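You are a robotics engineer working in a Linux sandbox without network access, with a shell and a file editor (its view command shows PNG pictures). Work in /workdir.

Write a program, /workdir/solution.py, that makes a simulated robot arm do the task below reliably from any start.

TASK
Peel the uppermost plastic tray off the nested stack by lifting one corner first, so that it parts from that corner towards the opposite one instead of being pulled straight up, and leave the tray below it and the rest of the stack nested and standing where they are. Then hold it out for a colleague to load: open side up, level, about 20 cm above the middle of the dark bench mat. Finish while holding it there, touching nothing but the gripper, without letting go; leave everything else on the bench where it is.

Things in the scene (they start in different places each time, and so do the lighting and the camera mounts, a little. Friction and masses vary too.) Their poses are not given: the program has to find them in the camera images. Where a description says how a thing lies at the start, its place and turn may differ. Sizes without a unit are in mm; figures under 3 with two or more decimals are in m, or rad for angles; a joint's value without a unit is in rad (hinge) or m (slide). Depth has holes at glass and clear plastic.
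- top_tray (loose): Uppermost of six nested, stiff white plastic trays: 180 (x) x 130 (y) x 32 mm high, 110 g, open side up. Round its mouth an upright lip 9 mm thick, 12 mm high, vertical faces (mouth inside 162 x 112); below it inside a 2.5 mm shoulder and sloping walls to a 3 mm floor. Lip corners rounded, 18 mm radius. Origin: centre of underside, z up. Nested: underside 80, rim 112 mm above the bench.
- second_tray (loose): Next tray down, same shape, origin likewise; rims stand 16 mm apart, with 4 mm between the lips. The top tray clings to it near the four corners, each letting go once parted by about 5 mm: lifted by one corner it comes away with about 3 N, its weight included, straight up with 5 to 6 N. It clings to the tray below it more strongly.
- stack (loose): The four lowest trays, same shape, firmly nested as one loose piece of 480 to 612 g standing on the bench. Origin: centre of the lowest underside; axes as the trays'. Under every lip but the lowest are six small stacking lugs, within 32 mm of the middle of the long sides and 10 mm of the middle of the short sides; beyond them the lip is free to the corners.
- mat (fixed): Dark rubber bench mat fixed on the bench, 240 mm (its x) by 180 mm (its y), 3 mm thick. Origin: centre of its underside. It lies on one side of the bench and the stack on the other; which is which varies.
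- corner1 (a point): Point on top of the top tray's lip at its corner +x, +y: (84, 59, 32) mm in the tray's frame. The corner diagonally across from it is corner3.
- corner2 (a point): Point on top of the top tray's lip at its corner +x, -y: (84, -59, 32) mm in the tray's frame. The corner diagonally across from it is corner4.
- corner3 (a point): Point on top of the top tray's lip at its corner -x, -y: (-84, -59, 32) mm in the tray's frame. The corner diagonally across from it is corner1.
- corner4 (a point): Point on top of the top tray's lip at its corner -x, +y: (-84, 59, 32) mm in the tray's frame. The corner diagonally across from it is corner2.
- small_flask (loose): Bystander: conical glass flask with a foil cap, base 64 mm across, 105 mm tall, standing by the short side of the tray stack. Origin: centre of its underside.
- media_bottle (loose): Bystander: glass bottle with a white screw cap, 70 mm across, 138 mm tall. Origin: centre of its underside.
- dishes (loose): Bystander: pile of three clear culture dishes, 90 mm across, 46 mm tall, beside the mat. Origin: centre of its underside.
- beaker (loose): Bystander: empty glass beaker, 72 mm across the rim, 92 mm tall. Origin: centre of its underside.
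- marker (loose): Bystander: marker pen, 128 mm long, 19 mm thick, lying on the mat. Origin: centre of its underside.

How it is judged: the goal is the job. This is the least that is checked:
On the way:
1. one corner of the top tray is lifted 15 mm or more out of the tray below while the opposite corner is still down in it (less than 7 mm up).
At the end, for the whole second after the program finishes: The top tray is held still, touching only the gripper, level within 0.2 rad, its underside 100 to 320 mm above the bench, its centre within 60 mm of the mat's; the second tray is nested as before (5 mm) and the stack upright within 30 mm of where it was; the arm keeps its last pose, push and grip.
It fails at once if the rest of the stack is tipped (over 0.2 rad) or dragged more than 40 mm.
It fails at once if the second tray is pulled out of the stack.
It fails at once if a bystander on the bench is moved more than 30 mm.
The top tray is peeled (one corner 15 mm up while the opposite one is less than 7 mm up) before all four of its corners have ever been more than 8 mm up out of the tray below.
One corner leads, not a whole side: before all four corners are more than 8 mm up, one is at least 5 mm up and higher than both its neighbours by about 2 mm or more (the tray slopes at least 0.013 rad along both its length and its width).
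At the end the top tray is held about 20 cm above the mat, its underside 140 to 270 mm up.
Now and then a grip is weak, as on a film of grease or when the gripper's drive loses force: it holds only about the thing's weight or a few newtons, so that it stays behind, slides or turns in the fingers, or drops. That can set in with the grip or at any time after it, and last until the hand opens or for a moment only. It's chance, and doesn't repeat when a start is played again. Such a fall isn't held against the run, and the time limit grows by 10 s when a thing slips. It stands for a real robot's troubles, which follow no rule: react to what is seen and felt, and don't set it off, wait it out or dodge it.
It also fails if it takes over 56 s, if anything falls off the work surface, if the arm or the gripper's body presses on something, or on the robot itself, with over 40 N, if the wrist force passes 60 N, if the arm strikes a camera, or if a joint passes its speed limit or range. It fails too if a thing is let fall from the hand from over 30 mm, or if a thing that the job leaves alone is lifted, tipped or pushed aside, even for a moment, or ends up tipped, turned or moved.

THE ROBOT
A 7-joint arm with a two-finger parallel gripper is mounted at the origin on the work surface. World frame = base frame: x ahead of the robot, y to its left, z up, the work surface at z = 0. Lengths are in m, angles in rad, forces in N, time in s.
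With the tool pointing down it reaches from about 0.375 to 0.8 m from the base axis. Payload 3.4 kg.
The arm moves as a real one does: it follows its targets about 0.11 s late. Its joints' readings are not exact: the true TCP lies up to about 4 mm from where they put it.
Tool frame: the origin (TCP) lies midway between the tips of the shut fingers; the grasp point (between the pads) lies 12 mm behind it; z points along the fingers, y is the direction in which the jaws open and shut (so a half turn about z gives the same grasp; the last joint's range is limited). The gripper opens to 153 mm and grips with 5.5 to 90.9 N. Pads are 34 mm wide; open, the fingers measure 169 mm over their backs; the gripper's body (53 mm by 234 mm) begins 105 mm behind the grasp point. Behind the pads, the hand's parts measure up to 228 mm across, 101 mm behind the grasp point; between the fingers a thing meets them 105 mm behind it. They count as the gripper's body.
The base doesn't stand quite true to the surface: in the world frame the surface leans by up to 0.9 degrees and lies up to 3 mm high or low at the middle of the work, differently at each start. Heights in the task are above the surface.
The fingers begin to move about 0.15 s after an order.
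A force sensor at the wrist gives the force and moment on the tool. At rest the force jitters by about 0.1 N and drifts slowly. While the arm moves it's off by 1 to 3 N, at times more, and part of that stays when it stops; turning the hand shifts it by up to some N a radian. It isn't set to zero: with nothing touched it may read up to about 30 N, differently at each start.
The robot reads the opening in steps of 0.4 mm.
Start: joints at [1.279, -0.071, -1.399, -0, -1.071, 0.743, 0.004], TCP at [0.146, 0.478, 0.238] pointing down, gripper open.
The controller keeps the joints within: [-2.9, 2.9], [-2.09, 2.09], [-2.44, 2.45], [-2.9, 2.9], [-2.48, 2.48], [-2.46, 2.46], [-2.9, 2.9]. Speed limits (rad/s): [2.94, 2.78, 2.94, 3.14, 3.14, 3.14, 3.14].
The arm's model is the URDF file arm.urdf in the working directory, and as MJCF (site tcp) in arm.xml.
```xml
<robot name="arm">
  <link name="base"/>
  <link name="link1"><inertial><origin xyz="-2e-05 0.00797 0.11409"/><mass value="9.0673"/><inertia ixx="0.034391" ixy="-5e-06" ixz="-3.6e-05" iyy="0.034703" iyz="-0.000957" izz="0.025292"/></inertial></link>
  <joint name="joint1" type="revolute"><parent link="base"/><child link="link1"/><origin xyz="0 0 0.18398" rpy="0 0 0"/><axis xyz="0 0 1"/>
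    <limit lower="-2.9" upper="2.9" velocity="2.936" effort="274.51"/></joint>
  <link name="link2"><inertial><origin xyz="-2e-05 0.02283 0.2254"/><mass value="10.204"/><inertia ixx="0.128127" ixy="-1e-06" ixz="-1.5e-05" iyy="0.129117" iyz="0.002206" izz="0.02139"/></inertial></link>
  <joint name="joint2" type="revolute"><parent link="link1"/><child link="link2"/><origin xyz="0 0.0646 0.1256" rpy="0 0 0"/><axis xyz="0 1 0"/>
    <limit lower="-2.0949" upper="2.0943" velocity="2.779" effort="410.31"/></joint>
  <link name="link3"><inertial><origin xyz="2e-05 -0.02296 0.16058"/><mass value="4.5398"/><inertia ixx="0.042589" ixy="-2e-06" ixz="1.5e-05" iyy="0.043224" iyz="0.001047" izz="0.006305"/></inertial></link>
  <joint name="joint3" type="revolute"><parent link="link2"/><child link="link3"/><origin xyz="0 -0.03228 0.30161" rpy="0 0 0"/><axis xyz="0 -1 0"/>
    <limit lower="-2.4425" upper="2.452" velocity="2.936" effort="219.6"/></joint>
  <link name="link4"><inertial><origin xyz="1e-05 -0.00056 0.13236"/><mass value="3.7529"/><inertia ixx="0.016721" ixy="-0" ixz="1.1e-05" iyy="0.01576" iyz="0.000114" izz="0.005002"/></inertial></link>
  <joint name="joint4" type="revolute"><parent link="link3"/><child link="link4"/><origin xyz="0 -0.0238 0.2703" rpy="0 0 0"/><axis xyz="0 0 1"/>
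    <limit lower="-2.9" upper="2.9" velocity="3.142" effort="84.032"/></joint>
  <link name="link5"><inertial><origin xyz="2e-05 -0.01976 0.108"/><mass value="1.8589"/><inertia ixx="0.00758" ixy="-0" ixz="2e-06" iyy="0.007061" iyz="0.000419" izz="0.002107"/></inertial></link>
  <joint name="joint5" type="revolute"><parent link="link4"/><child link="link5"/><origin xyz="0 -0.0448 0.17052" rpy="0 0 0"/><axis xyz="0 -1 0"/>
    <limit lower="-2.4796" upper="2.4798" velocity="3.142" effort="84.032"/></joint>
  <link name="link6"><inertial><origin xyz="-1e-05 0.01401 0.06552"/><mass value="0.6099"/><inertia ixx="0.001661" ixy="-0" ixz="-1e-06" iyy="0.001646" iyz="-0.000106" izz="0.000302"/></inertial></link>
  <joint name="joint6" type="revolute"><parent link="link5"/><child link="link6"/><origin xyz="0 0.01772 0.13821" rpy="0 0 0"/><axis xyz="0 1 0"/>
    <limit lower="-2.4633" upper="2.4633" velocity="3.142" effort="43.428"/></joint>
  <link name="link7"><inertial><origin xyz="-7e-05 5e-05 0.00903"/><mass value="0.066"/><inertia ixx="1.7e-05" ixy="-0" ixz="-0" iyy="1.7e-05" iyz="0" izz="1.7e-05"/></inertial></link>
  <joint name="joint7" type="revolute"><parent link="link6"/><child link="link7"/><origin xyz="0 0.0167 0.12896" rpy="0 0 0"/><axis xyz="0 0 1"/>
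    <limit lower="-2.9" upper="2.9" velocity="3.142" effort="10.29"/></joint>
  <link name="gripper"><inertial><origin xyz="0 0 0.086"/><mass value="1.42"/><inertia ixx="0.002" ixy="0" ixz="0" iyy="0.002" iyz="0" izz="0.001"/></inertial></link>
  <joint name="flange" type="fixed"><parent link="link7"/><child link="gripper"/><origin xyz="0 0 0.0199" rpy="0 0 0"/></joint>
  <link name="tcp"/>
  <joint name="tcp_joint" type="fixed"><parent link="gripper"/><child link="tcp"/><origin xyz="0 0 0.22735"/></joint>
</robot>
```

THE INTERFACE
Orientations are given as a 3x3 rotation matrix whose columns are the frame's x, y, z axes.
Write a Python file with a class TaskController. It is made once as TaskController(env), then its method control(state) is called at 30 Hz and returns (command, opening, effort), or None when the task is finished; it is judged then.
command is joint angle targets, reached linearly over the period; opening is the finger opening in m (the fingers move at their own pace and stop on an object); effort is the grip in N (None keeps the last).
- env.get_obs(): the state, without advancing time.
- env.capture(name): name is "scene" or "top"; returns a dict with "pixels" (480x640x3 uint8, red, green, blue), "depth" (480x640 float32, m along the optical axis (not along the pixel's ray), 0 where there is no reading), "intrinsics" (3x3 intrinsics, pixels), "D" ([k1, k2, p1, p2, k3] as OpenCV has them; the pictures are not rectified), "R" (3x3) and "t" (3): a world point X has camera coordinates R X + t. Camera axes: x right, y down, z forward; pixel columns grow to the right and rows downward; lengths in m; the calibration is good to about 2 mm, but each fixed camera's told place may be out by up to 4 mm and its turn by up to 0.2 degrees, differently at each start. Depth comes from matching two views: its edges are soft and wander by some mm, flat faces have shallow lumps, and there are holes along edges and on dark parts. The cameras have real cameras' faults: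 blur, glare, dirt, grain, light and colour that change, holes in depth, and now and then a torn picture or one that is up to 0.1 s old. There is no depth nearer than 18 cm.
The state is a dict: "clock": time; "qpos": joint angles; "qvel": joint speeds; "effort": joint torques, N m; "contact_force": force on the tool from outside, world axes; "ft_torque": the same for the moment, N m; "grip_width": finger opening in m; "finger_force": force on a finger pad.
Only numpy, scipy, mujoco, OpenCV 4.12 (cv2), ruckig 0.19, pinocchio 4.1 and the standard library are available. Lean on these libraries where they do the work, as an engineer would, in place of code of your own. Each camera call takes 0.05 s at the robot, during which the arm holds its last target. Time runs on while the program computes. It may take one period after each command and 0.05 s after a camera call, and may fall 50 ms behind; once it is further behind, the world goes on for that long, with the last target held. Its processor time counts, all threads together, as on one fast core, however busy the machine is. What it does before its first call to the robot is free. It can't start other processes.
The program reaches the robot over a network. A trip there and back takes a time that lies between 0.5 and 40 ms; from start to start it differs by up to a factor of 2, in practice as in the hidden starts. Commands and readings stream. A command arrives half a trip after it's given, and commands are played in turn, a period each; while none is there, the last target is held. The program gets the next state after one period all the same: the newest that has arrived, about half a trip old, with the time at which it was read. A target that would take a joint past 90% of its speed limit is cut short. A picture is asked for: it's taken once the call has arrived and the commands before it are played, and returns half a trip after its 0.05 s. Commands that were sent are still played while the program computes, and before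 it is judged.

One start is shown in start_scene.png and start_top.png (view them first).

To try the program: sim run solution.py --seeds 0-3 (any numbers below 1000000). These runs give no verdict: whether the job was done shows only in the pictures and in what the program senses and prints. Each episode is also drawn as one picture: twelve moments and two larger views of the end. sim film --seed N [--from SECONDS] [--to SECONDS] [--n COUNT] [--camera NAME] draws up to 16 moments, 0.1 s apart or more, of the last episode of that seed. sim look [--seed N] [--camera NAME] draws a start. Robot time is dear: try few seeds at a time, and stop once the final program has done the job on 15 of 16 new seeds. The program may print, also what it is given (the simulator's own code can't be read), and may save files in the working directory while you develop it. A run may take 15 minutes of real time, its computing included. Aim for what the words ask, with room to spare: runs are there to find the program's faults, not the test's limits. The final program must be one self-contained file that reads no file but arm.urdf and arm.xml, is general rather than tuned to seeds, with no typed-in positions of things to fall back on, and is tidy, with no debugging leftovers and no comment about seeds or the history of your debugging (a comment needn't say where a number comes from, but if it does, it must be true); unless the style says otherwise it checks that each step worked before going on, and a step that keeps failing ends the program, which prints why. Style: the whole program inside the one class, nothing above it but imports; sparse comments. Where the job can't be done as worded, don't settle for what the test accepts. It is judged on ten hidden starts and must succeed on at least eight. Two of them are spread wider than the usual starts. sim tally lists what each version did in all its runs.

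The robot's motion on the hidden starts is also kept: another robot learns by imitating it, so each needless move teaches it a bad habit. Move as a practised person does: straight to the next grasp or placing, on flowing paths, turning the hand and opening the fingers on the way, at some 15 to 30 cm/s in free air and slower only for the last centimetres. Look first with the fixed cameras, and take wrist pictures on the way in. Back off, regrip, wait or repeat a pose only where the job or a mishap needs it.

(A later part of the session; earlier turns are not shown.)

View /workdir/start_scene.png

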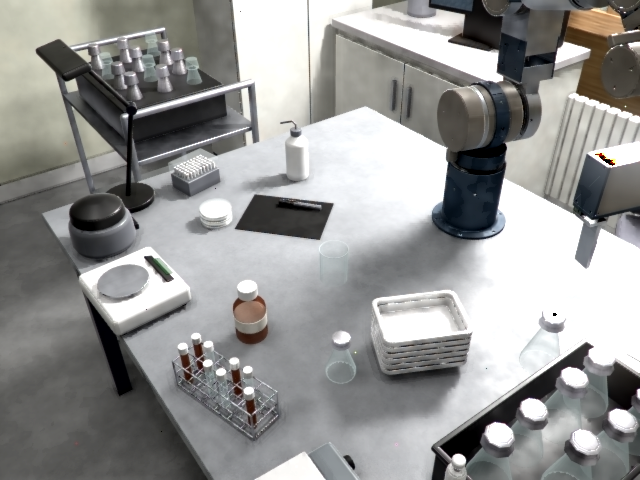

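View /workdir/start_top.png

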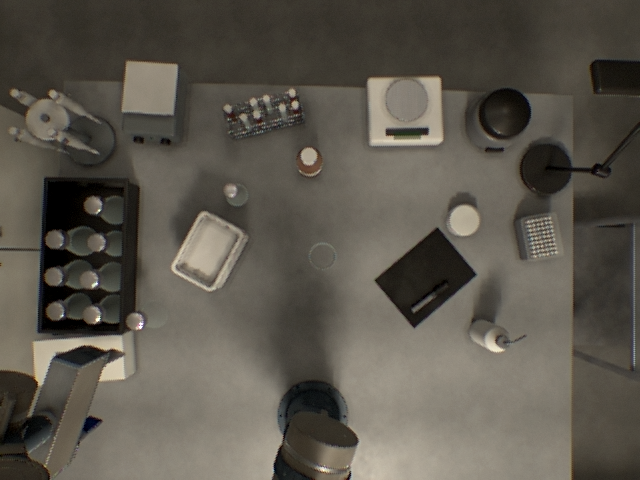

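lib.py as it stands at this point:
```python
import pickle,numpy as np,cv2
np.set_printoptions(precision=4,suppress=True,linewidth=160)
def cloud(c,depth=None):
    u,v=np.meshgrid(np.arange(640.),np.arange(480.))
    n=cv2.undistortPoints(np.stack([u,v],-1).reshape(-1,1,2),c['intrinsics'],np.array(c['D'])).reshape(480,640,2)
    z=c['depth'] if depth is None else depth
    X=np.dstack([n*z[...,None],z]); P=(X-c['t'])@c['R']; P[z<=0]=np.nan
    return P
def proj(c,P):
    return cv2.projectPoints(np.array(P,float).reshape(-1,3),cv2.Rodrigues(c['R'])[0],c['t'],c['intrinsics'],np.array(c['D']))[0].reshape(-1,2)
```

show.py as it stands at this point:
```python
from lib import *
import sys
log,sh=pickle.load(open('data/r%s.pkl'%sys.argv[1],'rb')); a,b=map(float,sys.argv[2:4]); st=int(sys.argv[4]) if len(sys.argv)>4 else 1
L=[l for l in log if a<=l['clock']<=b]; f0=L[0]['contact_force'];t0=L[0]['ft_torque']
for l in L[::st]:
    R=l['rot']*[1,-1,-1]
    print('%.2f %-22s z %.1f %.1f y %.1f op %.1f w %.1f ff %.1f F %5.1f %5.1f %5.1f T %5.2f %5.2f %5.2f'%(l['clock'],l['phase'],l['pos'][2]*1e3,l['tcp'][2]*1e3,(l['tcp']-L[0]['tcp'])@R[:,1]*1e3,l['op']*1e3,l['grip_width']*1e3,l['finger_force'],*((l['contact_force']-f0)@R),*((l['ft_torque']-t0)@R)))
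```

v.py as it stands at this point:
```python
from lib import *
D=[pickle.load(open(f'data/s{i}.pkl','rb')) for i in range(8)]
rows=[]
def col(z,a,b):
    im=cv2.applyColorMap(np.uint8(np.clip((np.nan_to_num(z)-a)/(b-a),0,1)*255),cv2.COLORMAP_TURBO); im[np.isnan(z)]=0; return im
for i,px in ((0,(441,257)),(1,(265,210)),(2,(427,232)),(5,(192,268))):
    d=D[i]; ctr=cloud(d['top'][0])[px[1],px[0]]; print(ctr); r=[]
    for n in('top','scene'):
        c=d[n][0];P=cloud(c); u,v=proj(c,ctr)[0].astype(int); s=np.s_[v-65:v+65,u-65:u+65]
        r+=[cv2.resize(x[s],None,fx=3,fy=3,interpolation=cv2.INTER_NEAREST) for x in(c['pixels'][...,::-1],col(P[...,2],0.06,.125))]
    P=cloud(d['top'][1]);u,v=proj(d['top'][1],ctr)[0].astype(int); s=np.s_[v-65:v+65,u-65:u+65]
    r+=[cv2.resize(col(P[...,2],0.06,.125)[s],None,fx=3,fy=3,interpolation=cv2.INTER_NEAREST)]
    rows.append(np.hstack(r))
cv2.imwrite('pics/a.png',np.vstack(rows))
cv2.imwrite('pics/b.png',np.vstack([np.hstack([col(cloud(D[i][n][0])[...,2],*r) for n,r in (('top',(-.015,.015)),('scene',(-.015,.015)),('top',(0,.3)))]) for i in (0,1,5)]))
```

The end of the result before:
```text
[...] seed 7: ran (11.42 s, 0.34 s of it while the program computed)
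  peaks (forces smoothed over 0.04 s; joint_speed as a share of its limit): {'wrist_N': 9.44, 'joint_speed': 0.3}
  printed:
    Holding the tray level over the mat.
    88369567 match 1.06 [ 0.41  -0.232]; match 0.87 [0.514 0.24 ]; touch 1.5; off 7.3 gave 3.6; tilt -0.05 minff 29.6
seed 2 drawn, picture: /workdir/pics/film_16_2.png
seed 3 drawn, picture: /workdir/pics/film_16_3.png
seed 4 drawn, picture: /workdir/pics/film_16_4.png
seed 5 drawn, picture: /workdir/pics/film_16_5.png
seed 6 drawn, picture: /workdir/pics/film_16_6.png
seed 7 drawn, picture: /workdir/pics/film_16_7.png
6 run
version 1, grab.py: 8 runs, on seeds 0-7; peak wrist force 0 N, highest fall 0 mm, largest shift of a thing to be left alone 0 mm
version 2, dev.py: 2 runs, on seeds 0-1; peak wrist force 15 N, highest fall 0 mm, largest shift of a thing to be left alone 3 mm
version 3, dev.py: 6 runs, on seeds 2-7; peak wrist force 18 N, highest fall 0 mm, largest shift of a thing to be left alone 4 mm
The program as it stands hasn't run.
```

```bash
cd /workdir; cat > plot.py <<'E'
from lib import *
import sys
rows=[]
for r in sys.argv[1:]:
    log,_=pickle.load(open('data/r%s.pkl'%r,'rb')); t=np.array([l['clock'] for l in log]); im=np.full((360,1500,3),255,np.uint8); X=t/t[-1]*1490
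    def pl(y,a,b,c): cv2.polylines(im,[np.int32(np.c_[X,350-(np.array(y)-a)/(b-a)*320])],False,c)
    P=np.array([l['tcp'] for l in log]); pl(P[:,2],0,.3,(0,0,0)); pl(np.r_[0,np.linalg.norm(np.diff(P,axis=0),axis=1)/np.diff(t)],0,.5,(0,160,0))
    pl([l['finger_force'] for l in log],0,45,(0,0,255)); pl([l['grip_width'] for l in log],.11,.16,(255,0,0)); pl([l['contact_force'][2]-log[0]['contact_force'][2] for l in log],-10,20,(200,0,200))
    for i in range(1,len(log)):
        if log[i]['phase']!=log[i-1]['phase']: cv2.line(im,(int(X[i]),0),(int(X[i]),360),(200,200,200)); cv2.putText(im,'%.1f'%t[i]+log[i]['phase'].split('/')[-1][:4],(int(X[i]),12+12*(i%2)),0,.4,(0,0,0))
    rows.append(im)
cv2.imwrite('pics/a.png',np.vstack(rows))
E
python plot.py 88361099 88369940 88369567 88357077; python show.py 88361099 6.6 8.6
```

View /workdir/pics/a.png

```text
6.62 grasp/close            z 104.8 105.1 y 0.0 op 152.0 w 152.9 ff 0.0 F   0.0   0.0   0.0 T  0.00  0.00  0.00
6.65 grasp/close            z 104.8 104.3 y 0.1 op 151.0 w 152.9 ff 0.0 F  -0.6  -0.0   0.3 T  0.01 -0.01 -0.00
6.68 grasp/close            z 104.8 104.0 y 0.1 op 150.0 w 152.9 ff 0.0 F  -0.4   0.2   0.1 T  0.01 -0.01  0.00
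6.72 grasp/close            z 104.8 103.9 y 0.1 op 149.0 w 152.9 ff 0.0 F  -0.6  -0.1   0.1 T  0.00  0.00  0.00
6.75 grasp/close            z 104.8 103.9 y -0.0 op 148.0 w 152.9 ff 0.0 F  -0.5  -0.1   0.4 T -0.01 -0.00  0.00
6.78 grasp/close            z 104.8 104.0 y -0.1 op 147.0 w 152.9 ff 0.0 F  -0.5  -0.1   0.4 T -0.00  0.01 -0.00
6.82 grasp/close            z 104.8 104.0 y -0.1 op 146.0 w 152.5 ff 0.0 F  -0.5  -0.3   0.2 T -0.02 -0.00  0.00
6.85 grasp/close            z 104.8 104.1 y -0.2 op 145.0 w 151.7 ff 0.0 F  -0.4  -0.3   0.5 T -0.00 -0.01  0.00
6.88 grasp/close            z 104.8 104.2 y -0.3 op 144.0 w 150.9 ff 0.0 F  -0.5  -0.5   0.6 T -0.01 -0.01  0.01
6.92 grasp/close            z 104.8 104.3 y -0.4 op 143.0 w 149.7 ff 0.0 F  -0.6  -0.3   0.7 T -0.01  0.00 -0.00
6.95 grasp/close            z 104.8 104.3 y -0.4 op 142.0 w 149.0 ff 0.0 F  -0.5  -0.6   0.8 T -0.02 -0.01  0.00
6.98 grasp/close            z 104.8 104.4 y -0.5 op 141.0 w 147.8 ff 0.0 F  -0.8  -0.6   0.7 T -0.00  0.00  0.01
7.02 grasp/close            z 104.8 104.5 y -0.5 op 140.0 w 147.0 ff 0.0 F  -0.7  -0.3   0.7 T  0.00  0.01  0.00
7.05 grasp/close            z 104.8 104.5 y -0.5 op 139.0 w 145.8 ff 0.0 F  -0.5  -0.3   0.8 T -0.00  0.00  0.00
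7.08 grasp/close            z 104.8 104.5 y -0.5 op 138.0 w 145.0 ff 0.0 F  -0.7  -0.4   0.4 T -0.02  0.01 -0.01
7.12 grasp/close            z 104.8 104.5 y -0.5 op 137.0 w 143.9 ff 0.4 F  -0.2  -0.9   0.0 T -0.18 -0.13  0.02
7.15 grasp/close            z 104.8 104.5 y -0.6 op 136.0 w 143.1 ff 0.8 F   0.2  -1.8   0.2 T -0.32 -0.23  0.06
7.18 grasp/close            z 104.8 104.5 y -0.6 op 135.0 w 141.9 ff 0.8 F  -0.5  -1.9  -0.6 T -0.30 -0.07  0.02
7.22 grasp/close            z 104.8 104.5 y -0.7 op 134.0 w 141.1 ff 0.8 F  -0.2  -1.8  -0.8 T -0.31 -0.12  0.01
7.25 grasp/close            z 104.8 104.7 y -0.9 op 133.0 w 139.9 ff 0.8 F   0.1  -1.7  -1.0 T -0.27 -0.15  0.02
7.28 grasp/close            z 104.8 104.9 y -1.1 op 132.0 w 139.2 ff 0.6 F  -0.3  -1.5  -0.4 T -0.18 -0.13  0.02
7.32 grasp/close            z 104.8 105.0 y -1.5 op 131.0 w 138.0 ff 0.4 F  -0.4  -1.3   0.6 T -0.15 -0.11  0.03
7.35 grasp/close            z 104.8 105.2 y -1.9 op 130.0 w 136.8 ff 0.3 F  -0.4  -1.1   0.0 T -0.11 -0.08  0.02
7.38 grasp/close            z 104.8 105.3 y -2.4 op 129.0 w 136.0 ff 0.2 F  -0.5  -0.4   0.0 T -0.06 -0.05  0.02
7.42 grasp/close            z 104.8 105.4 y -3.0 op 128.0 w 134.8 ff 0.1 F  -0.2  -0.5   0.1 T -0.02 -0.02  0.00
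7.45 grasp/close            z 104.8 105.4 y -3.5 op 127.0 w 134.1 ff 0.0 F  -0.4  -0.1   0.4 T -0.03  0.00 -0.01
7.48 grasp/close            z 104.8 105.4 y -4.0 op 126.0 w 132.9 ff 0.1 F  -0.8  -0.3   0.9 T -0.08  0.02 -0.01
7.52 grasp/close            z 104.8 105.4 y -4.4 op 125.0 w 132.1 ff 0.6 F  -0.5  -1.0   0.9 T -0.38 -0.01 -0.01
7.55 grasp/close            z 104.8 105.3 y -4.8 op 125.0 w 130.9 ff 1.1 F  -0.1  -2.3   1.3 T -0.55 -0.11  0.01
7.58 grasp/close            z 104.8 105.3 y -4.8 op 125.0 w 130.1 ff 4.6 F  -0.6  -1.8   1.2 T -0.37  0.07 -0.02
7.62 peel                   z 104.8 105.3 y -4.9 op 125.0 w 129.8 ff 40.0 F  -1.9  -0.9   1.1 T -0.19  0.33 -0.01
7.65 peel                   z 104.8 105.2 y -4.9 op 125.0 w 129.8 ff 40.0 F  -1.7  -1.6   0.8 T -0.33  0.28 -0.02
7.68 peel                   z 104.8 105.2 y -4.9 op 125.0 w 129.8 ff 40.0 F  -2.0  -1.7   0.5 T -0.38  0.34 -0.02
7.72 peel                   z 104.9 105.3 y -4.9 op 125.0 w 129.8 ff 40.0 F  -2.0  -1.6   0.6 T -0.42  0.38 -0.00
7.75 peel                   z 105.1 105.3 y -4.9 op 125.0 w 129.8 ff 40.0 F  -1.9  -1.8   0.5 T -0.41  0.34  0.01
7.78 peel                   z 105.3 105.3 y -4.8 op 125.0 w 129.8 ff 40.0 F  -1.7  -1.7   0.7 T -0.44  0.29  0.02
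7.82 peel                   z 105.6 105.2 y -4.7 op 125.0 w 129.8 ff 40.0 F  -1.7  -2.3   1.5 T -0.51  0.25  0.02
7.85 peel                   z 106.0 105.2 y -4.7 op 125.0 w 129.8 ff 40.0 F  -1.6  -2.7   2.4 T -0.54  0.22  0.02
7.88 peel                   z 106.5 105.2 y -4.6 op 125.0 w 129.8 ff 40.0 F  -1.6  -3.0   0.4 T -0.54  0.10  0.00
7.92 peel                   z 107.1 105.2 y -4.5 op 125.0 w 129.8 ff 40.0 F  -0.6  -2.2  -0.0 T -0.59  0.04  0.01
7.95 peel                   z 107.7 105.2 y -4.3 op 125.0 w 129.8 ff 40.0 F  -0.3  -2.1   0.3 T -0.75  0.01 -0.03
7.98 peel                   z 108.4 105.5 y -4.1 op 125.0 w 129.8 ff 40.0 F  -0.6  -2.1   0.0 T -0.70  0.03 -0.04
8.02 peel                   z 109.1 105.8 y -3.7 op 125.0 w 129.8 ff 40.0 F  -1.0  -1.3  -0.8 T -0.52  0.03 -0.02
8.05 peel                   z 109.8 106.2 y -3.3 op 125.0 w 129.8 ff 40.0 F  -1.2  -1.5  -1.9 T -0.38  0.02 -0.02
8.08 peel                   z 110.5 106.7 y -3.1 op 125.0 w 129.8 ff 40.0 F  -1.2  -0.9  -3.2 T -0.33  0.04 -0.03
8.12 peel                   z 111.2 107.3 y -3.1 op 125.0 w 129.8 ff 40.0 F  -1.0  -1.0  -3.6 T -0.27  0.06 -0.04
8.15 peel                   z 111.9 108.0 y -3.1 op 125.0 w 129.8 ff 40.0 F  -1.7  -0.1  -2.5 T -0.13  0.05 -0.08
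8.18 peel                   z 112.6 108.7 y -3.1 op 125.0 w 129.8 ff 40.0 F  -1.2  -0.0  -2.2 T -0.06 -0.03 -0.01
8.22 peel                   z 113.3 109.5 y -3.2 op 125.0 w 129.8 ff 40.0 F  -0.3  -0.1  -1.8 T -0.11 -0.03 -0.02
8.25 peel                   z 114.0 110.4 y -3.4 op 125.0 w 129.8 ff 40.0 F  -0.0  -0.7  -1.1 T -0.07 -0.07 -0.01
8.28 peel                   z 114.7 111.2 y -3.5 op 125.0 w 129.8 ff 40.0 F  -0.3   1.0  -0.5 T  0.31 -0.01  0.06
8.32 peel                   z 115.4 112.1 y -3.5 op 125.0 w 129.8 ff 40.0 F   0.5   0.0  -1.3 T  0.19 -0.13  0.05
8.35 peel                   z 116.1 112.9 y -3.5 op 125.0 w 129.8 ff 40.0 F   0.4   1.0  -1.1 T  0.25 -0.08  0.05
8.38 peel                   z 116.8 113.7 y -3.6 op 125.0 w 129.8 ff 40.0 F   0.1   1.3  -1.2 T  0.16 -0.18  0.06
8.42 peel                   z 117.5 114.5 y -3.6 op 125.0 w 129.8 ff 40.0 F   0.3   1.7  -1.3 T  0.13 -0.18  0.05
8.45 peel                   z 118.2 115.2 y -3.6 op 125.0 w 129.8 ff 40.0 F   0.4   1.4  -0.8 T  0.14 -0.20  0.03
8.48 peel                   z 118.8 115.9 y -3.6 op 125.0 w 129.8 ff 40.0 F   0.5   1.4  -0.8 T  0.11 -0.21  0.04
8.52 peel                   z 119.5 116.5 y -3.6 op 125.0 w 129.8 ff 40.0 F   0.3   1.8  -1.4 T  0.07 -0.22  0.03
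8.55 peel                   z 120.0 117.2 y -3.6 op 125.0 w 129.8 ff 40.0 F   0.2   1.1  -1.6 T  0.03 -0.23  0.03
8.58 peel                   z 120.5 117.8 y -3.6 op 125.0 w 129.8 ff 40.0 F  -0.5   1.0  -1.6 T  0.02 -0.21  0.00
```

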